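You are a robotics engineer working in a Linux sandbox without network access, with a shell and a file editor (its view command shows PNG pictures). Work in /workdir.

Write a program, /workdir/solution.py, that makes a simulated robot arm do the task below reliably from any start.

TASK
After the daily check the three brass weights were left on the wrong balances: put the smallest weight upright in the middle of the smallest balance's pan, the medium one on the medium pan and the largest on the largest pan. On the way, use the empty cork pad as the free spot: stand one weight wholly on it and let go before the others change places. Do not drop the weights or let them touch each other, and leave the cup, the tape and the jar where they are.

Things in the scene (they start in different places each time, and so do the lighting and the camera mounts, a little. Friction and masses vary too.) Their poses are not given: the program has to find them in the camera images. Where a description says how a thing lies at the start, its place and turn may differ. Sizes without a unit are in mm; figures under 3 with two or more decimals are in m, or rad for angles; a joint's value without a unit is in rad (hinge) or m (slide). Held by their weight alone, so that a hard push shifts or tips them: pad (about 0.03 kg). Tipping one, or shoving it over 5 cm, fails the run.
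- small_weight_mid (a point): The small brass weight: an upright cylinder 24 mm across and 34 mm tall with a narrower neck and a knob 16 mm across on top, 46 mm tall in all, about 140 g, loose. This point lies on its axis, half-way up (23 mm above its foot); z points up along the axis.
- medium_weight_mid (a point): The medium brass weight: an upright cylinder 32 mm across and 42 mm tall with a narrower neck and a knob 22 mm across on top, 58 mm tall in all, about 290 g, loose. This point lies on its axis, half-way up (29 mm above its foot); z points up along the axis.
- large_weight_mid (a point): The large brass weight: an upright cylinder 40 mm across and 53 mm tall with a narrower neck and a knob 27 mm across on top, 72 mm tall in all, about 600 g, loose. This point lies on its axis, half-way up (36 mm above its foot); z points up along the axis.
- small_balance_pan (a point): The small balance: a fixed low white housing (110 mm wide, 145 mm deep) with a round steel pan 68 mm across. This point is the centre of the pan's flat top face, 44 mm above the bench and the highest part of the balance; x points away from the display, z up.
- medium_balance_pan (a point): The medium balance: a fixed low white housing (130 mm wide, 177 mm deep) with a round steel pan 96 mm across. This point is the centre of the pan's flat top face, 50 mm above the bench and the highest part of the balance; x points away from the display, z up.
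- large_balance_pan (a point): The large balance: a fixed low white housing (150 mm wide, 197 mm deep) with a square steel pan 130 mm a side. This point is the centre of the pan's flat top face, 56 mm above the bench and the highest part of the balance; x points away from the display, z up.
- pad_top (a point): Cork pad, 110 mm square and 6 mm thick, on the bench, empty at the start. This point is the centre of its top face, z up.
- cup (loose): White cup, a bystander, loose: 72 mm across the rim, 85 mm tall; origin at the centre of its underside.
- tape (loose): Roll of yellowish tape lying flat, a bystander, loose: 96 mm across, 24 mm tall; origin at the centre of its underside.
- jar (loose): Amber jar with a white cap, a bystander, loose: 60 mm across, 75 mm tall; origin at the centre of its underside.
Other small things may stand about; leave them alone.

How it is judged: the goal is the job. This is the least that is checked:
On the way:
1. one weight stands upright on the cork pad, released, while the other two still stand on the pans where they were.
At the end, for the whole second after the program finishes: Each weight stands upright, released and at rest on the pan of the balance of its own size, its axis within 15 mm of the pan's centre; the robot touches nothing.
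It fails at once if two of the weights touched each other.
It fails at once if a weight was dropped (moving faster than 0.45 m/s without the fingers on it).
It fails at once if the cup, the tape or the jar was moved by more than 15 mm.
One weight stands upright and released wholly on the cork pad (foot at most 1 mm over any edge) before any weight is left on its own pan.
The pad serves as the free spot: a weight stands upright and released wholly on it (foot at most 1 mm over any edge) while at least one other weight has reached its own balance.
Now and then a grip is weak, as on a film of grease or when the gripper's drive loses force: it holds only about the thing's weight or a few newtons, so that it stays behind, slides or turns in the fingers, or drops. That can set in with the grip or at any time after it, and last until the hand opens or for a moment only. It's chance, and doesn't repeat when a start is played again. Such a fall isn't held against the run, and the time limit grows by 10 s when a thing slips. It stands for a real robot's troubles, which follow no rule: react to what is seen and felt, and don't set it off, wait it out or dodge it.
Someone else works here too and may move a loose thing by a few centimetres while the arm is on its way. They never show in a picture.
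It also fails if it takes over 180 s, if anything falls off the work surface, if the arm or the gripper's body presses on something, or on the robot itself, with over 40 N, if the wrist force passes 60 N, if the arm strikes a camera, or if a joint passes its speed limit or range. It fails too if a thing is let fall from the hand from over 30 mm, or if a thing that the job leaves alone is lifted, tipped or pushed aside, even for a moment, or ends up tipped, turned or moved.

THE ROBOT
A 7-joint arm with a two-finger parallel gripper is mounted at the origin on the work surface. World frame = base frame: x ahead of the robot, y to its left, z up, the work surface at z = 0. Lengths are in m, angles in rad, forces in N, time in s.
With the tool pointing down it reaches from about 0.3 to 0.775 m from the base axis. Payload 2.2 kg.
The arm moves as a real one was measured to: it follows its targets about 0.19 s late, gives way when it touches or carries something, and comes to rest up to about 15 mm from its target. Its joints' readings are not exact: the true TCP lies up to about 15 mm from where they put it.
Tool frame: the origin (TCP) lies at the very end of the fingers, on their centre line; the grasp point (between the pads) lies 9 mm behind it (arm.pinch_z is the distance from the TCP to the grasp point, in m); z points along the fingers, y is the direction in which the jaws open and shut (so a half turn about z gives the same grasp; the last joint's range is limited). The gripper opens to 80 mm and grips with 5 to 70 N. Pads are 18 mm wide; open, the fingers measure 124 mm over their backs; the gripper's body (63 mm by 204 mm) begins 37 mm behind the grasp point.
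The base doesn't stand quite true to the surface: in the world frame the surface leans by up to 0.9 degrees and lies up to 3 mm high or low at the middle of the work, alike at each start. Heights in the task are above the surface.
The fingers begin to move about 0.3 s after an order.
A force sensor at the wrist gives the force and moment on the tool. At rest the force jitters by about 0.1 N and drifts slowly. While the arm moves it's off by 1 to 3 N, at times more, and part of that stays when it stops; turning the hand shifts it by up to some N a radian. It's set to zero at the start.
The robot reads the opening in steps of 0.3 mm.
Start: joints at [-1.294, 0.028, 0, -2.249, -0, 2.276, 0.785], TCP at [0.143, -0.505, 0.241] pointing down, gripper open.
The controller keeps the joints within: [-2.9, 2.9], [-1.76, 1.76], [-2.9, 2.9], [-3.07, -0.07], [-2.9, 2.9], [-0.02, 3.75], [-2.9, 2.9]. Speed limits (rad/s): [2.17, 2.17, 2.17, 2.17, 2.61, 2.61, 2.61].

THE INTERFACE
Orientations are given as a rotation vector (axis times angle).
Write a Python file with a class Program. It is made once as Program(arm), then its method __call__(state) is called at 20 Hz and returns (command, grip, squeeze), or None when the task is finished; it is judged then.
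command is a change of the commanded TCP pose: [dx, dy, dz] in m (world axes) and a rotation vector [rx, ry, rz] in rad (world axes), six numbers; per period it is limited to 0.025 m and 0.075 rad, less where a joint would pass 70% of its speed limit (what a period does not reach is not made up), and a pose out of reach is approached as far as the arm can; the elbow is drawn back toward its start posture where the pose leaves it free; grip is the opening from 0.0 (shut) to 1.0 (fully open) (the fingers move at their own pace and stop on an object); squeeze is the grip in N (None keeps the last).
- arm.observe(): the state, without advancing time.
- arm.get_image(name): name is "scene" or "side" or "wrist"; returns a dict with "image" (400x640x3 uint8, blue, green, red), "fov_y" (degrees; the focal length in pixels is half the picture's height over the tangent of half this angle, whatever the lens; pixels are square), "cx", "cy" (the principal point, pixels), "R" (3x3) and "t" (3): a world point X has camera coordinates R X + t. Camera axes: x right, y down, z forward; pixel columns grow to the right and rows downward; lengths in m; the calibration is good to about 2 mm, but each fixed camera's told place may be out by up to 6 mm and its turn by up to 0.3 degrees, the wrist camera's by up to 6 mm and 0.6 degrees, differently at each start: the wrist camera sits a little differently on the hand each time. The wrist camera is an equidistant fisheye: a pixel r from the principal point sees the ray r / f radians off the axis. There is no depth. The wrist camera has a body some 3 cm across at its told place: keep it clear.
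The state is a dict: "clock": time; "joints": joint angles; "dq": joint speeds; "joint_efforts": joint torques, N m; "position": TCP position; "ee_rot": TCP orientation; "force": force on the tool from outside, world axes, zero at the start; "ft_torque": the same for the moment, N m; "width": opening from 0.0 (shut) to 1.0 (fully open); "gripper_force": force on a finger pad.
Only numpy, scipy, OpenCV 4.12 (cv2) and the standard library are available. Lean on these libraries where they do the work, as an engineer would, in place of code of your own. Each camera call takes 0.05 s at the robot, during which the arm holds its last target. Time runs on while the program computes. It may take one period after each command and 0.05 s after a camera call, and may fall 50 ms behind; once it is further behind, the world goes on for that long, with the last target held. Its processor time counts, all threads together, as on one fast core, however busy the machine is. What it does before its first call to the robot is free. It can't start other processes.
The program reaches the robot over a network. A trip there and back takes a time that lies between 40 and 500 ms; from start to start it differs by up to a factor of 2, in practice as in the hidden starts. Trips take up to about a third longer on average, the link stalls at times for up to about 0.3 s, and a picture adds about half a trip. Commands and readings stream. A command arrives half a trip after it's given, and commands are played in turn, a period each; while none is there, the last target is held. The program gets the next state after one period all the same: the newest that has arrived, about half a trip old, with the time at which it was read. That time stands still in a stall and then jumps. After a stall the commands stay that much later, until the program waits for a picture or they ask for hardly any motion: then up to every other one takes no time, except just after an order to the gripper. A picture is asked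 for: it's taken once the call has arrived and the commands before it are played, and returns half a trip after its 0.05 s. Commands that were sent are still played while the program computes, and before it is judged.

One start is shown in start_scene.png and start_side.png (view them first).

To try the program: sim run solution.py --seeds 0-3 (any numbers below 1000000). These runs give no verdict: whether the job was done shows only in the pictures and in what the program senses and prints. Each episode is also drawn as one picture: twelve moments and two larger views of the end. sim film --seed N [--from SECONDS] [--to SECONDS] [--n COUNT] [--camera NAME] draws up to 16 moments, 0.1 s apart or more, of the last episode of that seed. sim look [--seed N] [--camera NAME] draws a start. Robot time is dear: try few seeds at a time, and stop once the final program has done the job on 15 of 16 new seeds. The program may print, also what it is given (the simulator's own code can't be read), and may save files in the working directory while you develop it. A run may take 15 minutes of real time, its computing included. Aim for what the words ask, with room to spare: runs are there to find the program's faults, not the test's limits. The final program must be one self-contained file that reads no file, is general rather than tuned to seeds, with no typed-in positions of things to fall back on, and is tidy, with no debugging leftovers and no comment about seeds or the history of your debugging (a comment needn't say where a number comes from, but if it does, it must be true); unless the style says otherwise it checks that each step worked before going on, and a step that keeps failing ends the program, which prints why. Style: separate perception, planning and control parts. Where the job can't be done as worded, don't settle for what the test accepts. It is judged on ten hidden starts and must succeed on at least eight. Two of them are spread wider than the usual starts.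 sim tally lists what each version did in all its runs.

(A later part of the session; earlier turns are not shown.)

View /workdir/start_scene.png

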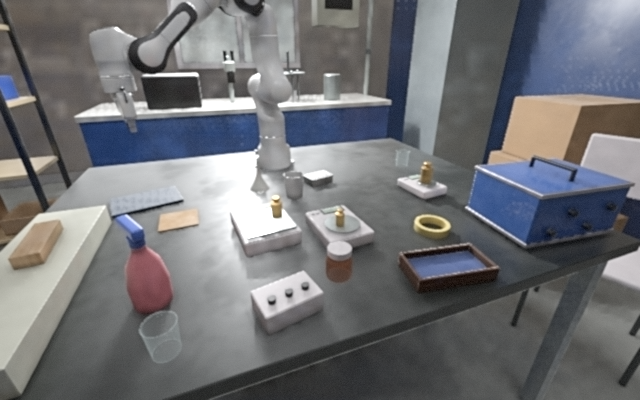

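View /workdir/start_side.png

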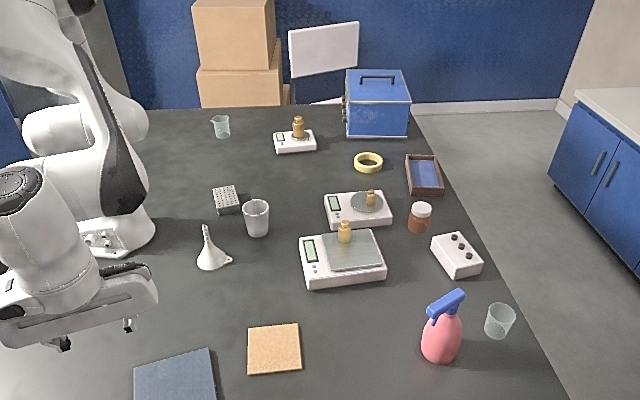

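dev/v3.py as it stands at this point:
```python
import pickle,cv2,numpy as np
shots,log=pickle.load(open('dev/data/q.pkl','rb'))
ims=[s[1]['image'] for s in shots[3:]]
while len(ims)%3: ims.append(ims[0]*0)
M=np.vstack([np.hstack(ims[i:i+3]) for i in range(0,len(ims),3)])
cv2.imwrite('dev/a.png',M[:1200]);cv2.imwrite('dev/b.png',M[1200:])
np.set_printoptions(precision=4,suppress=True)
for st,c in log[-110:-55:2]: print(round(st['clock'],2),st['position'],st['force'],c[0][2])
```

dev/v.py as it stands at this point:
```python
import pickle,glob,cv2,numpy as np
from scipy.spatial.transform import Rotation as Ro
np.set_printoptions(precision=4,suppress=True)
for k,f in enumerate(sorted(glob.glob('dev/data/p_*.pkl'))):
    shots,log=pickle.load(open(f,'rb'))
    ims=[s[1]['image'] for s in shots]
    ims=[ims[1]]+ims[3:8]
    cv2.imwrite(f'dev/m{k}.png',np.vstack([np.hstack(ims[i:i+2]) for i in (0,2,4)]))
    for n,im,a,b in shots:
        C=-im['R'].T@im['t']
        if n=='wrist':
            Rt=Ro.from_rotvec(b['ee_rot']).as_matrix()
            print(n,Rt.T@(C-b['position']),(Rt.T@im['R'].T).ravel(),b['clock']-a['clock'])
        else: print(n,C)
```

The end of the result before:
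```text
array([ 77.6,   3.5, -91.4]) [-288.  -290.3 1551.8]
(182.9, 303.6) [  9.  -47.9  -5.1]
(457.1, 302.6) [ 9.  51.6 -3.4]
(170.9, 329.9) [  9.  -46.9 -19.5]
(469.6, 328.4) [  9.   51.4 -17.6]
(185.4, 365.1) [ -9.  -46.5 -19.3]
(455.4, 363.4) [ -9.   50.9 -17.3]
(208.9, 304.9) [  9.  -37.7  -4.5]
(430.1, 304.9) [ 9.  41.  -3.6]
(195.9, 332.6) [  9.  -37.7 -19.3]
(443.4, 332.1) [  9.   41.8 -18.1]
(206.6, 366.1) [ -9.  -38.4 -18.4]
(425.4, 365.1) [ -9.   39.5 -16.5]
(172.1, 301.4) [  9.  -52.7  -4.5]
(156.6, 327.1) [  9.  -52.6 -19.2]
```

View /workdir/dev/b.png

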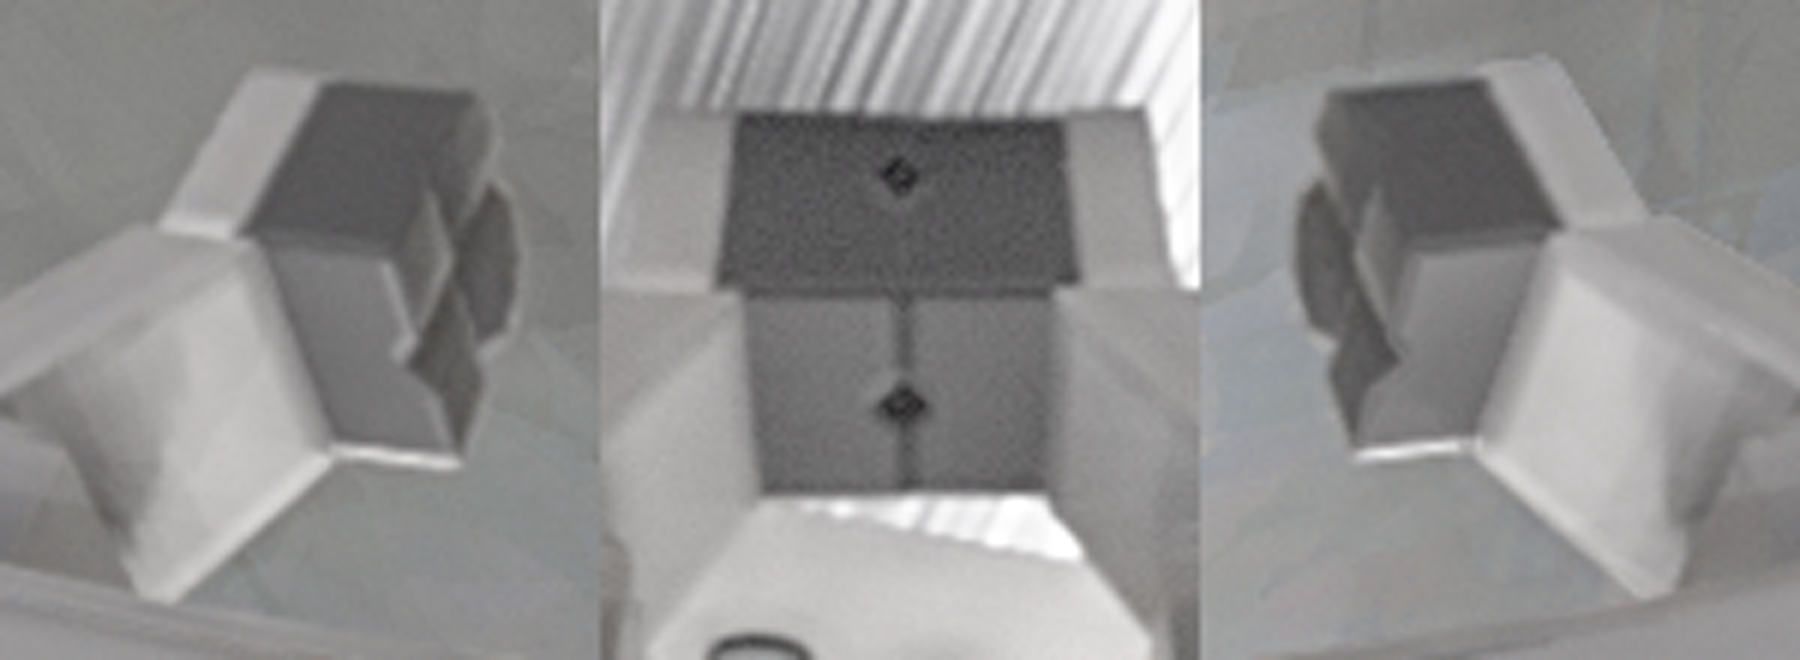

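```bash
mkdir -p /workdir/dev/src; cd /workdir; cat > dev/src/1_head.py <<'E'
"""Put three brass weights on the balances of their own size, using the cork pad as the free spot.

Parts: descriptions of the things and the hand, perception, planning, control, and the job itself.
Lengths are in m, angles in rad, forces in N. All poses are in the frame of the arm's readings; each
is measured again with the wrist camera from close by, so that the readings' errors cancel.
"""
from collections import deque, namedtuple
from dataclasses import dataclass

import cv2
import numpy as np
from scipy import ndimage, sparse
from scipy.optimize import least_squares, linear_sum_assignment, minimize
from scipy.sparse.csgraph import dijkstra
from scipy.spatial.transform import Rotation

cv2.setNumThreads(1)

# ======================================================================================================
# The things and the hand
# ======================================================================================================

# grip_height: where the fingertips go above the foot, so that the pads lie on the cylinder and the
# gripper's body clears the knob.
WeightShape = namedtuple("WeightShape", "radius shoulder knob_radius height mass grip_height")
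WEIGHTS = {
    "small": WeightShape(0.012, 0.034, 0.008, 0.046, 0.14, 0.013),
    "medium": WeightShape(0.016, 0.042, 0.011, 0.058, 0.29, 0.021),
    "large": WeightShape(0.020, 0.053, 0.0135, 0.072, 0.60, 0.033),
}

# A balance's origin is on the bench under its pan's centre. back: from there to the housing's rear edge.
BalanceShape = namedtuple("BalanceShape", "width depth back housing_top pan_top pan_half square")
BALANCES = {
    "small": BalanceShape(0.110, 0.145, 0.0506, 0.0325, 0.044, 0.034, False),
    "medium": BalanceShape(0.130, 0.177, 0.0626, 0.0380, 0.050, 0.048, False),
    "large": BalanceShape(0.150, 0.197, 0.0756, 0.0444, 0.056, 0.065, True),
}
PAD_HALF, PAD_TOP = 0.055, 0.006

FULL_OPENING = 0.080
BODY_BEHIND_TCP = 0.046
# Edges of one fully open fingertip that the wrist camera sees, in the tool frame (mm).
FINGERTIP_EDGES = np.array([
    [(9, 40.5, -4.3), (9, 49.0, -4.2)],
    [(9, 49.7, -4.2), (9, 49.2, -18.5)],
    [(9, 49.2, -18.5), (9, 40.5, -18.7)],
    [(-9, 48.7, -18.3), (-9, 39.5, -17.6)],
    [(9, 49.2, -18.5), (-9, 48.7, -18.3)],
    [(9, 54.8, -4.0), (9, 54.8, -18.0)],
]) * 1e-3

UP = np.array([0.0, 0.0, 1.0])


class StepFailed(Exception):
    """A step did not work; the message says why."""


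@dataclass
class Pose:
    """Position p and rotation matrix R of a frame."""
    p: np.ndarray
    R: np.ndarray

    @staticmethod
    def level(p, yaw=0.0):
        return Pose(np.array(p, float), Rotation.from_euler("z", yaw).as_matrix())

    @property
    def yaw(self):
        return np.arctan2(self.R[1, 0], self.R[0, 0])

    def out(self, points):
        """From this frame to its parent."""
        return np.asarray(points) @ self.R.T + self.p

    def into(self, points):
        """From the parent to this frame."""
        return (np.asarray(points) - self.p) @ self.R

    def inverse(self):
        return Pose(-self.R.T @ self.p, self.R.T)

    def __matmul__(self, other):
        return Pose(self.out(other.p), self.R @ other.R)

    def nudged(self, step):
        """Shifted by step[:3] and turned about its origin by step[3:], both in the parent's axes."""
        return Pose(self.p + step[:3], cv2.Rodrigues(np.asarray(step[3:], float))[0] @ self.R)


def unit(v):
    return v / (np.linalg.norm(v, axis=-1, keepdims=True) + 1e-12)


def flat_distance(a, b):
    return float(np.hypot(a[0] - b[0], a[1] - b[1]))


def circle(radius, z, count=32):
    angle = np.linspace(0, 2 * np.pi, count, endpoint=False)
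    return np.c_[radius * np.cos(angle), radius * np.sin(angle), np.full(count, z)]


def box_corners(xs, ys, zs):
    return np.array([(x, y, z) for x in xs for y in ys for z in zs])


E
cat > dev/src/2_perc.py <<'E'
# ======================================================================================================
# Perception
# ======================================================================================================

class View:
    """One picture with its camera. A wrist view also knows the tool's pose and where the hand hides things."""

    def __init__(self, shot, camera=None, tool=None, opening=FULL_OPENING):
        self.camera = camera or told_camera(shot)
        self.tool = tool
        self.fisheye = tool is not None
        self.size = shot["image"].shape[:2]
        self.focal = self.size[0] / 2 / np.tan(np.radians(shot["fov_y"]) / 2)
        self.centre = np.array([shot["cx"], shot["cy"]])
        self._split_colours(shot["image"])
        self.hidden = self._hand_mask(opening) if self.fisheye else np.zeros(self.size, bool)

    def _split_colours(self, image):
        """Colour channels, each scaled to fall by about one unit or more across the edge it is meant for."""
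        sample = image[::8, ::8].reshape(-1, 3).astype(np.float32) + 1
        neutral = sample[np.ptp(sample, axis=1) < 0.2 * sample.max(axis=1)]
        cast = np.median(neutral / neutral.mean(axis=1, keepdims=True), axis=0) if len(neutral) else np.ones(3)
        b, g, r = cv2.split(cv2.GaussianBlur(image.astype(np.float32), (0, 0), 0.8) / cast.astype(np.float32))
        self.grey = (b + g + r) / 3
        level = self.grey + 15
        warmth, yellow, green = (r - b) / level, (g - b - 0.42 * (r - b)) / level, (g - np.maximum(r, b)) / level
        hue = (g - b) / np.maximum(r - b, 1)
        self.chroma = (np.maximum(np.maximum(b, g), r) - np.minimum(np.minimum(b, g), r)) / level
        self.channels = {"housing": self.grey / 30, "display": green / 0.03, "pan": (b - r) / 4,
                         "cork": warmth / 0.12, "brass": yellow / 0.04}
        self.display = green > 0.03
        self.cork = (warmth > 0.25) & (hue > 0.2) & (hue < 0.53) & (self.grey > 55)
        self.brass = (warmth > 0.25) & (hue >= 0.53) & (yellow > 0.06) & ((hue < 0.8) | (r > 225))

    def _hand_mask(self, opening):
        mask = np.zeros(self.size, np.uint8)
        for side in (-1, 1):
            inner = opening / 2
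            tip = box_corners((-0.01, 0.01), side * (inner + np.array([-0.001, 0.016])), (0, -0.02))
            root = box_corners((-0.012, 0.012), side * (inner + np.array([0.007, 0.028])), (-0.044,))
            self.paint(mask, self.tool.out(tip))
            self.paint(mask, self.tool.out(np.vstack([tip[1::2], root])))
        body = self.project(self.tool.out(np.linspace((0.018, -0.12, -0.046), (0.018, 0.12, -0.046), 15)))
        below = body[::-1] * [1, 0] + [0, 2 * self.size[0]]
        cv2.fillPoly(mask, [np.int32(np.vstack([body, below]))], 1)
        return mask > 0

    def project(self, points):
        local = self.camera.into(points)
        if self.fisheye:
            off_axis = np.hypot(local[..., 0], local[..., 1]) + 1e-12
            scale = np.arctan2(off_axis, local[..., 2]) / off_axis
        else:
            scale = 1 / np.maximum(local[..., 2], 1e-3)
        return self.centre + self.focal * local[..., :2] * scale[..., None]

    def on_plane(self, pixels, z):
        """Where the rays of these wrist-camera pixels meet the level plane at height z."""
        offset = (np.asarray(pixels, float) - self.centre) / self.focal
        angle = np.linalg.norm(offset, axis=-1, keepdims=True)
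        rays = np.concatenate([unit(offset) * np.sin(angle), np.cos(angle)], axis=-1) @ self.camera.R.T
        return self.camera.p + rays * (z - self.camera.p[2]) / np.minimum(rays[..., 2:], -0.05)

    def lookup(self, mask, pixels, outside=False):
        col, row = np.rint(pixels[..., 0]).astype(int), np.rint(pixels[..., 1]).astype(int)
        inside = (col >= 2) & (col < self.size[1] - 2) & (row >= 2) & (row < self.size[0] - 2)
        return np.where(inside, mask[row * inside, col * inside], outside)

    def paint(self, mask, points):
        """Fill the outline of a convex solid into the mask."""
        pixels = np.int32(np.rint(np.clip(self.project(points), -4000, 4000) * 8))
        cv2.fillConvexPoly(mask, cv2.convexHull(pixels), 1, shift=3)

    def blobs(self, mask, min_area):
        """Outlines (arrays of pixels) of the mask's patches."""
        mask = cv2.morphologyEx(np.uint8(mask & ~self.hidden), cv2.MORPH_OPEN, np.ones((3, 3), np.uint8))
        outlines, _ = cv2.findContours(mask, cv2.RETR_EXTERNAL, cv2.CHAIN_APPROX_NONE)
        return [outline[:, 0] for outline in outlines if cv2.contourArea(outline) >= min_area]


def told_camera(shot):
    return Pose(np.array(shot["t"]), np.array(shot["R"])).inverse()


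def sample_image(image, pixels):
    return cv2.remap(image, np.float32(pixels), None, cv2.INTER_LINEAR, borderMode=cv2.BORDER_REPLICATE)


class WristCamera:
    """Makes wrist views, with the camera's place on the hand corrected from the fingertips it sees."""

    def __init__(self, shot, tool):
        self.told_mount = tool.inverse() @ told_camera(shot)
        self.mount = self.told_mount

    def view(self, shot, opening=FULL_OPENING):
        tool = told_camera(shot) @ self.told_mount.inverse()
        return View(shot, tool @ self.mount, tool, opening)

    def calibrate(self, shots):
        """Lay the fingertips' edges on the edges that stay put in these pictures. Returns the match, 0 to 1."""
        tensor = 0
        for shot in shots:
            grey = cv2.GaussianBlur(np.log(shot["image"].mean(axis=2, dtype=np.float32) + 20), (0, 0), 1.0)
            gy, gx = np.gradient(grey)
            tensor = tensor + np.dstack([gx * gx, 2 * gx * gy, gy * gy]) / (gx * gx + gy * gy + 0.03 ** 2)[..., None]
        tensor = cv2.GaussianBlur(tensor / len(shots), (0, 0), 0.8)
        edges = np.vstack([FINGERTIP_EDGES, FINGERTIP_EDGES * [1, -1, 1]])
        along = np.linspace(0.15, 0.85, 6)[:, None, None]
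        points = (edges[:, 0] * (1 - along) + edges[:, 1] * along).reshape(-1, 3)
        tangents = np.tile(unit(edges[:, 1] - edges[:, 0]), (len(along), 1))
        view = View(shots[0], self.told_mount, Pose.level((0, 0, 0)))
        tx, ty = unit(view.project(points + 1e-3 * tangents) - view.project(points)).T
        across = np.c_[ty * ty, -tx * ty, tx * tx]

        def match(shifts):
            return (sample_image(tensor, view.project(points - shifts[:, None])) * across).sum(axis=2).mean(axis=1)

        # The grid is fine across the line of sight to the fingertips and coarse along it.
        sight = unit(points.mean(axis=0) * [1, 0, 1] - self.told_mount.p * [1, 0, 1])
        axes = np.array([[0, 1, 0], np.cross([0, 1, 0], sight), sight])
        fine, coarse = np.linspace(-0.009, 0.009, 31), np.linspace(-0.009, 0.009, 13)
        grid = box_corners(fine, fine, coarse) @ axes
        start = np.r_[grid[match(grid).argmax()], 0] * 1e3

        def mount(x):
            return self.told_mount.nudged(np.array([x[0], x[1], x[2], 0, 0, 5 * x[3]]) * 1e-3)

        def mismatch(x):
            view.camera = mount(x)
            return -(sample_image(tensor, view.project(points)[None])[0] * across).sum(axis=1).mean()

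        best = minimize(mismatch, start, method="Nelder-Mead", options={
            "initial_simplex": np.vstack([start, start + 0.5 * np.eye(4)]), "xatol": 0.05, "fatol": 1e-3})
        self.mount = mount(best.x)
        return -best.fun


# ---- Outlines: lists of (points in the thing's frame, outward normals in the picture, colour channel) ----

def outline_part(view, pose, points, outward, channel):
    """A part of an outline that lies in a level face of the thing."""
    pixels = view.project(pose.out(points))
    tangent = view.project(pose.out(points + 1e-3 * np.cross(UP, outward))) - pixels
    normals = unit(tangent[:, ::-1] * [1, -1])
    side = np.sign(((view.project(pose.out(points + 1e-3 * outward)) - pixels) * normals).sum(axis=1))
    return points, normals * side[:, None], channel


def rectangle(x0, x1, y0, y1, z, count):
    """Points along a level rectangle's sides, with their outward directions."""
    corners = np.array([(x0, y0, z), (x1, y0, z), (x1, y1, z), (x0, y1, z)])
    along = np.linspace(0.1, 0.9, count)[:, None]
    points = np.vstack([corners[i - 1] * (1 - along) + corners[i] * along for i in range(4)])
    return points, np.repeat([(-1.0, 0, 0), (0, -1, 0), (1, 0, 0), (0, 1, 0)], count, axis=0)


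def display_centre(shape):
    return np.array([shape.back - shape.depth + 0.0195, 0.12 * shape.width, shape.housing_top + 0.001])


def balance_outline(shape):
    housing, outward = rectangle(shape.back - shape.depth, shape.back, -shape.width / 2, shape.width / 2,
                                 shape.housing_top, 16)
    x, y, z = display_centre(shape)
    display = rectangle(x - 0.010, x + 0.010, y - 0.225 * shape.width, y + 0.225 * shape.width, z, 7)
    half = shape.pan_half
    pan = (rectangle(-half, half, -half, half, shape.pan_top, 12) if shape.square
           else (circle(half, shape.pan_top, 48), circle(1, 0, 48)))

    def outline(view, pose):
        # Where a side of the housing faces the camera, its top edge is white on white.
        sharp = ((pose.into(view.camera.p) - housing) * outward).sum(axis=1) < 0
        return [outline_part(view, pose, housing[sharp], outward[sharp], "housing"),
                outline_part(view, pose, *display, "display"), outline_part(view, pose, *pan, "pan")]
    return outline


def pad_outline(view, pose):
    return [outline_part(view, pose, *rectangle(-PAD_HALF, PAD_HALF, -PAD_HALF, PAD_HALF, PAD_TOP, 14), "cork")]


def weight_solids(shape):
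    """The cylinder, the neck and the knob, each as the points of a convex solid."""
    knob_foot = (shape.shoulder + shape.height) / 2
    body = [circle(shape.radius, z) for z in (0, shape.shoulder - 0.001)]
    neck = [circle(0.7 * shape.knob_radius, z) for z in (shape.shoulder, knob_foot)]
    knob = [circle(shape.knob_radius, knob_foot), circle(shape.knob_radius, shape.height - 0.002),
            circle(shape.knob_radius - 0.002, shape.height)]
    return [np.vstack(rings) for rings in (body, neck, knob)]


def weight_outline(shape):
    body, _, knob = weight_solids(shape)
    points = np.vstack([body, knob])

    def outline(view, pose):
        pixels = view.project(pose.out(points))
        hull = cv2.convexHull(np.float32(pixels), returnPoints=False)[:, 0]
        edge_points, normals = [], []
        for i, j in zip(hull, np.roll(hull, 1)):
            if (i < len(body)) != (j < len(body)):
                continue
            chord = pixels[j] - pixels[i]
            normal = unit(np.array([chord[1], -chord[0]]))
            normal *= np.sign(normal @ (pixels[i] - pixels.mean(axis=0)))
            count = int(np.linalg.norm(points[j] - points[i]) / 0.003) + 1
            for along in (np.arange(count) + 0.5) / count:
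                edge_points.append(points[i] * (1 - along) + points[j] * along)
                normals.append(normal)
        return [(np.array(edge_points), np.array(normals), "brass")]
    return outline


def weight_mask(view, shape, pose):
    mask = np.zeros(view.size, np.uint8)
    for solid in weight_solids(shape):
        view.paint(mask, pose.out(solid))
    return mask > 0


def fit_outline(view, outline, guess, spread, reaches, hidden):
    """Move a thing until its outline lies on the picture's edges.

    spread: how far the guess may be out in each of the six freedoms. reaches: how far to look for an edge
    in each round, in pixels. Returns the pose and the share of the visible outline that lies on an edge.
    """
    spread, step, support = np.array(spread), np.zeros(6), 0.0
    for reach in reaches:
        pose = guess.nudged(step * spread)
        offsets = np.arange(-reach, reach + 0.1, 0.5)
        matches, visible_count = [], 0
        for points, normals, channel in outline(view, pose):
            if not len(points):
                continue
            pixels = view.project(pose.out(points))
            profile = sample_image(view.channels[channel], pixels[:, None] + offsets[:, None] * normals[:, None])
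            fall = -np.gradient(profile, 0.5, axis=1)
            best = (fall * np.exp(-0.5 * (offsets / reach) ** 2)).argmax(axis=1)
            edges = pixels + offsets[best, None] * normals
            visible = ~view.lookup(hidden, pixels, True)
            found = visible & ~view.lookup(hidden, edges, True) & (fall[np.arange(len(best)), best] > 0.2)
            matches.append((points[found], normals[found], edges[found]))
            visible_count += visible.sum()
        if sum(len(match[0]) for match in matches) < 12:
            return guess, 0.0
        points, normals, edges = map(np.vstack, zip(*matches))

        def gaps(x):
            return ((view.project(guess.nudged(x * spread).out(points)) - edges) * normals).sum(axis=1)

        def residuals(x):
            gap = gaps(x)
            return np.r_[0.5 * gap / (1 + (4 * gap / reach) ** 2) ** 0.35, x]

        step = least_squares(residuals, step, method="lm", max_nfev=40, ftol=1e-3).x
        support = (np.abs(gaps(step)) < 1.8).sum() / visible_count
    return guess.nudged(step * spread), support


def grown(mask, pixels):
    return cv2.dilate(np.uint8(mask), np.ones((2 * pixels + 1,) * 2, np.uint8)) > 0


# ---- Balances and pad ----

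def fit_balance(view, name, guess):
    hidden = view.hidden | grown(view.brass, 4)
    return fit_outline(view, balance_outline(BALANCES[name]), guess, (0.01, 0.01, 0.005, 0.012, 0.012, 0.06),
                       (16, 10, 6, 4, 3), hidden)


def plane_rectangle(view, outline, z):
    """Centre, long side, short side and the long side's direction of a patch lying at height z."""
    centre, sides, degrees = cv2.minAreaRect(np.float32(view.on_plane(outline, z)[:, :2] * 1e3))
    direction = np.radians(degrees + (90 if sides[1] > sides[0] else 0))
    return np.array(centre) * 1e-3, max(sides) * 1e-3, min(sides) * 1e-3, direction


def find_balances(views):
    """Each green display proposes a balance; the outline that fits around it tells which one."""
    places = []
    for view in views:
        for blob in view.blobs(view.display, 60):
            centre, long, short, direction = plane_rectangle(view, blob, BALANCES["medium"].housing_top)
            if 0.035 < long < 0.09 and 0.012 < short < 0.032:
                place = next((p for p in places if flat_distance(p[0][1], centre) < 0.04), None)
                if place is None:
                    places.append(place := [])
                place.append((view, centre, direction))
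    if len(places) < len(BALANCES):
        raise StepFailed(f"only {len(places)} balance displays are in sight")
    scores, poses = np.zeros((len(BALANCES), len(places))), {}
    for column, sightings in enumerate(places):
        sightings.sort(key=lambda s: flat_distance(s[0].tool.p, s[1]))
        for view, centre, direction in sightings[:2]:
            for row, (name, shape) in enumerate(BALANCES.items()):
                for yaw in (direction + np.pi / 2, direction - np.pi / 2):
                    guess = Pose.level((*centre, 0), yaw)
                    guess.p = guess.out(-display_centre(shape) * [1, 1, 0])
                    buttons = view.project(guess.out(display_centre(shape) - [0, 0.48 * shape.width, 0]
                                                     + circle(0.012, 0, 8)))
                    if np.median(view.lookup(view.grey, buttons, 255)) < 1.2 * np.median(view.grey[::8, ::8]):
                        continue
                    pose, support = fit_balance(view, name, guess)
                    support -= 10 * max(0, abs(pose.p[2]) - 0.012)
                    if support > scores[row, column]:
                        scores[row, column], poses[name, column] = support, pose
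    balances = {}
    for name, row, column in zip(BALANCES, *linear_sum_assignment(scores, maximize=True)):
        if scores[row, column] < 0.5:
            raise StepFailed(f"the {name} balance was not recognised")
        balances[name] = poses[name, column]
    return balances


def find_pad(views, bench_z=0.0, near=None):
    """The cork-coloured square of the pad's size, or None."""
    best, best_score = None, 0.5
    for view in views:
        for blob in view.blobs(view.cork, 300):
            centre, long, short, direction = plane_rectangle(view, blob, bench_z + PAD_TOP)
            if not 1.6 * PAD_HALF < short <= long < 2.4 * PAD_HALF:
                continue
            if near is not None and flat_distance(centre, near) > 0.12:
                continue
            pose, support = fit_outline(view, pad_outline, Pose.level((*centre, bench_z), direction),
                                        (0.01, 0.01, 0.005, 0.012, 0.012, 0.1), (10, 6, 4, 3),
                                        view.hidden | grown(view.brass, 4))
            score = support - 0.3 * flat_distance(view.tool.p, centre) - 10 * max(0, abs(pose.p[2] - bench_z) - 0.012)
            if score > best_score:
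                best, best_score = pose, score
    return best


# ---- Weights ----

def is_upright(pose):
    return pose.R[2, 2] > 0.9


def weight_middle(name, pose):
    return pose.out(0.43 * WEIGHTS[name].height * UP)


def weight_guesses(view, blob, shape, scene, lying):
    """Poses, on each surface in turn, in which the weight would cover this patch."""
    moments = cv2.moments(blob)
    centroid = np.array([moments["m10"], moments["m01"]]) / moments["m00"]
    for z in scene.surface_levels(view.on_plane(centroid, 0.05)):
        foot = view.on_plane(centroid, z + 0.5 * shape.height) - 0.5 * shape.height * UP
        if scene.is_surface(foot):
            yield Pose.level(foot)
        middle = view.on_plane(centroid, z + shape.radius)
        if lying and scene.is_surface(middle - shape.radius * UP):
            direction = plane_rectangle(view, blob, z + shape.radius)[3]
            for yaw in (direction, direction + np.pi):
                pose = Pose(middle, Rotation.from_euler("yz", (np.pi / 2, yaw)).as_matrix())
                yield Pose(pose.out(-0.45 * shape.height * UP), pose.R)


def overlap(view, shape, pose, patch):
    model = weight_mask(view, shape, pose) & ~view.hidden
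    return np.count_nonzero(model & patch) / max(np.count_nonzero(model | patch), 1)


def find_weight(view, name, scene, near, radius, lying=False, avoid=()):
    """The weight's pose within radius of a point, and how well it covers a brass patch (0 to 1)."""
    shape, best = WEIGHTS[name], (None, 0.0)
    closed = cv2.morphologyEx(np.uint8(view.brass), cv2.MORPH_CLOSE, np.ones((3, 3), np.uint8)) > 0
    for blob in view.blobs(closed, 80):
        patch = cv2.fillPoly(np.zeros(view.size, np.uint8), [blob], 1) > 0
        for guess in weight_guesses(view, blob, shape, scene, lying):
            if flat_distance(guess.p, near) > radius or any(flat_distance(guess.p, p) < 0.025 for p in avoid):
                continue
            if overlap(view, shape, guess, patch) < 0.35:
                continue
            turn = 1e-4 if is_upright(guess) else 0.2
            pose, _ = fit_outline(view, weight_outline(shape), guess, (0.008, 0.008, 0.001, 0.004, 0.004, turn),
                                  (10, 6, 4, 3), view.hidden)
            score = overlap(view, shape, pose, patch)
            if score > best[1]:
                best = pose, score
    return best


def find_weights_on_pans(views, scene):
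    """Tell by size which weight stands on which pan."""
    scores, poses = np.zeros((len(WEIGHTS), len(BALANCES))), {}
    for column, (pan, balance) in enumerate(scene.balances.items()):
        for view in sorted(views, key=lambda v: flat_distance(v.tool.p, balance.p))[:2]:
            pose, support = fit_balance(view, pan, balance)
            local = Scene({pan: pose if support > 0.5 else balance}, scene.pad)
            for row, name in enumerate(WEIGHTS):
                pose, score = find_weight(view, name, local, balance.p, 1.5 * BALANCES[pan].pan_half)
                if score > scores[row, column]:
                    scores[row, column], poses[name, column] = score, pose
    weights = {}
    for name, row, column in zip(WEIGHTS, *linear_sum_assignment(scores, maximize=True)):
        if scores[row, column] < 0.55:
            raise StepFailed(f"the {name} weight was not found on a pan")
        weights[name] = poses[name, column]
    return weights


def fit_held_weight(view, name, in_hand):
    """The held weight's pose in the tool frame, or None if the picture does not show it there."""
    shape, best = WEIGHTS[name], (None, 0.55)
    for slide in (0, 0.012, 0.024):
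        guess = view.tool @ in_hand
        guess.p = guess.p - slide * UP
        pose, support = fit_outline(view, weight_outline(shape), guess, (0.002, 0.002, 0.008, 0.04, 0.04, 1e-4),
                                    (16, 10, 6, 4), view.hidden)
        if support > best[1]:
            best = view.tool.inverse() @ pose, support + 0.05
    return best[0]


# ---- The scene as a whole ----

CELL = 0.01
GRID_X, GRID_Y = np.arange(0.15, 0.95, CELL), np.arange(-0.75, 0.75, CELL)
GRID = np.stack(np.meshgrid(GRID_X, GRID_Y, [0.0], indexing="ij"), axis=-1)[:, :, 0]


def cell_of(point):
    index = np.rint((np.asarray(point)[..., :2] - (GRID_X[0], GRID_Y[0])) / CELL).astype(int)
    return tuple(np.moveaxis(np.clip(index, 0, np.array(GRID.shape[:2]) - 1), -1, 0))


def bench_mask(view):
    """Bare bench: the large colourless regions that no edge encloses."""
    gy, gx = np.gradient(cv2.GaussianBlur(np.log(view.grey + 10), (0, 0), 0.8))
    smooth = (np.hypot(gx, gy) < 0.028) & (view.chroma < 0.12) & ~view.hidden
    labels, count = ndimage.label(ndimage.binary_opening(smooth, iterations=2))
    index = np.arange(count + 1)
    areas = np.bincount(labels.ravel())
    dark = ndimage.mean(view.grey, labels, index) < 1.6 * np.median(view.grey[smooth])
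    return grown(((areas > 2500) & dark & (index > 0))[labels], 2)


def carve_heights(views):
    """How high things may stand in each cell: a point is empty if two cameras see bare bench through it."""
    levels = np.arange(0.005, 0.27, 0.015)
    points = GRID[:, :, None] + levels[:, None] * UP
    votes = sum(view.lookup(bench_mask(view), view.project(points)).astype(int) for view in views)
    solid_levels = np.cumprod(votes < 2, axis=2).sum(axis=2)
    return ndimage.grey_opening(np.r_[0, levels + 0.01][solid_levels], size=2)


class Scene:
    """What is known about the bench: the balances, the pad, the weights and the height of all else."""

    def __init__(self, balances, pad):
        self.balances, self.pad = balances, pad
        self.weights = {}
        self.clutter = np.zeros(GRID.shape[:2])

    def spot(self, place):
        """The centre of the top face of a pan or of the pad."""
        return self.pad.out(PAD_TOP * UP) if place == "pad" else self.balances[place].out(BALANCES[place].pan_top * UP)

    def covers(self, place, points, margin=0.0):
        """Whether points lie over a pan or the pad, grown by margin."""
        local = np.abs((self.pad if place == "pad" else self.balances[place]).into(points)[..., :2])
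        if place == "pad":
            return local.max(axis=-1) < PAD_HALF + margin
        shape = BALANCES[place]
        return (local.max(axis=-1) if shape.square else np.linalg.norm(local, axis=-1)) < shape.pan_half + margin

    def over_housing(self, name, points, margin=0.0):
        shape, local = BALANCES[name], self.balances[name].into(points)
        return ((np.abs(local[..., 0] - shape.back + shape.depth / 2) < shape.depth / 2 + margin)
                & (np.abs(local[..., 1]) < shape.width / 2 + margin))

    def bench_z(self, point):
        return min([*self.balances.values(), self.pad], key=lambda pose: flat_distance(pose.p, point)).p[2]

    def surface_z(self, points, margin=0.0):
        """Height of the known surface (bench, pad, housing or pan) under points."""
        z = np.where(self.covers("pad", points, margin), self.spot("pad")[2], -np.inf)
        for name, pose in self.balances.items():
            z = np.where(self.over_housing(name, points, margin), np.maximum(z, pose.p[2] + BALANCES[name].housing_top), z)
            z = np.where(self.covers(name, points, margin), np.maximum(z, self.spot(name)[2]), z)
        return np.where(np.isfinite(z), z, self.bench_z(points) if np.ndim(points) == 1 else 0.0)

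    def surface_levels(self, point):
        levels = [self.bench_z(point)]
        if self.covers("pad", point, 0.08):
            levels.append(self.spot("pad")[2])
        for name, pose in self.balances.items():
            if self.over_housing(name, point, 0.05):
                levels += [self.spot(name)[2], pose.p[2] + BALANCES[name].housing_top]
        return levels

    def is_surface(self, point):
        return any(abs(self.surface_z(point, margin) - point[2]) < 0.003 for margin in (-0.006, 0.006))

    def map_clutter(self, views):
        self.clutter = carve_heights(views)
        self.clutter[self.covers("pad", GRID, 0.015)] = 0
        for name in self.balances:
            self.clutter[self.over_housing(name, GRID, 0.015)] = 0

    def things(self, without=None):
        """Height map of everything that must not be touched, one weight left out."""
        heights = self.clutter.copy()
        for name, pose in self.weights.items():
            if name != without:
                shape = WEIGHTS[name]
                reach = shape.radius if is_upright(pose) else 0.65 * shape.height
                cells = np.linalg.norm((GRID - weight_middle(name, pose))[..., :2], axis=-1) < reach + CELL / 2
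                heights[cells] = np.maximum(heights[cells], pose.out(np.vstack(weight_solids(shape)))[:, 2].max())
        return heights

    def heights(self, without=None):
        return np.maximum(self.things(without), self.surface_z(GRID))


E
cat > dev/t1.py <<'E'
import pickle,glob,time
exec(open('dev/src/1_head.py').read()+open('dev/src/2_perc.py').read())
np.set_printoptions(precision=1,suppress=True,linewidth=170)
rows=[]
for f in ['dev/data/q.pkl']+sorted(glob.glob('dev/data/p_*.pkl')):
    shots,log=pickle.load(open(f,'rb'))
    st=shots[2][3];cam=WristCamera(shots[2][1],Pose(st['position'],Rotation.from_rotvec(st['ee_rot']).as_matrix()))
    W=[s[1] for s in shots[2:(6 if 'q' in f else 8)]]
    t=time.time();m=cam.calibrate(W);print(f,'cal',m,(cam.mount.p-cam.told_mount.p)*1e3,Rotation.from_matrix(cam.mount.R@cam.told_mount.R.T).as_rotvec()*1e3,time.time()-t)
    V=[cam.view(w) for w in W];print(time.time()-t)
    try:
        B=find_balances(V);print(time.time()-t);P=find_pad(V);sc=Scene(B,P);print(time.time()-t)
        for k in B:print(k,B[k].p*1e3,B[k].yaw)
        print('pad',P.p*1e3)
        sc.weights=find_weights_on_pans(V,sc);print(time.time()-t)
        for k in B:print(k,sc.weights[k].p*1e3)
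    except StepFailed as e: print(e)
    A=[View(shots[0][1]),View(shots[1][1])]+V
    sc.map_clutter(A);print(time.time()-t)
    H=cv2.applyColorMap(np.uint8(np.clip(sc.heights()/.25,0,1)*255)[::-1,::-1],cv2.COLORMAP_TURBO)
    def ov(v,im):
        im=im.copy();b=bench_mask(v);im[b]=im[b]*.5+[0,60,0];im[v.brass]=(0,0,255);im[v.cork]=(255,0,255);im[v.display]=(255,255,0);im[v.hidden]//=2;return im
    rows.append(np.hstack([ov(A[1],shots[1][1]['image']),ov(V[2],W[2]['image']),cv2.resize(H,None,fx=5,fy=5,interpolation=0)]))
    if 'q' in f:
        for s in shots[6:]:
            v=cam.view(s[1],s[3]['width']*.08);k={'S':'small','M':'medium','L':'large'}.get(s[2])
            if k:
                p,su=fit_balance(v,k,B[k]);sc.balances[k]=p;wn={'small':'large','medium':'small','large':'medium'}[k];w,q=find_weight(v,wn,sc,p.p,.1,True)
                print(k,sc.spot(k)*1e3,round(su,2),w.p*1e3,p.into(w.p)*1e3,round(q,2),is_upright(w))
cv2.imwrite('dev/a.png',np.vstack(rows))
E
python3 dev/t1.py
```

View /workdir/dev/a.png

```text
dev/data/q.pkl cal 0.827701878915275 [ 4.3 -0.6  0.3] [0.  0.  7.1] 0.6794178485870361
0.7336578369140625
1.5484020709991455
1.639178991317749
small [ 522.  -151.9    2.9] -0.2596078613833563
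medium [ 422.2 -362.6    3.6] 0.10586845800901343
large [595.  247.7   5.2] -0.26171400958677615
pad [538.   28.7   2.9]
2.347644805908203
small [ 427.9 -367.7   49. ]
medium [612.5 261.   56.7]
large [ 527.5 -146.1   47.5]
2.5554120540618896
large [592.3 250.3  60.5] 0.94 [613.5 265.   60.2] [16.8 19.5 55.7] 0.74 True
large [590.6 252.7  60.8] 0.91 [612.6 267.4  60.5] [17.7 19.7 55.5] 0.75 True
large [590.  251.1  60.9] 0.85 [614.  264.4  60.3] [20.1 18.8 55.4] 0.77 True
Traceback (most recent call last):
  File "/workdir/dev/t1.py", line 29, in <module>
    print(k,sc.spot(k)*1e3,round(su,2),w.p*1e3,p.into(w.p)*1e3,round(q,2),is_upright(w))
                                       ^^^
AttributeError: 'NoneType' object has no attribute 'p'
```

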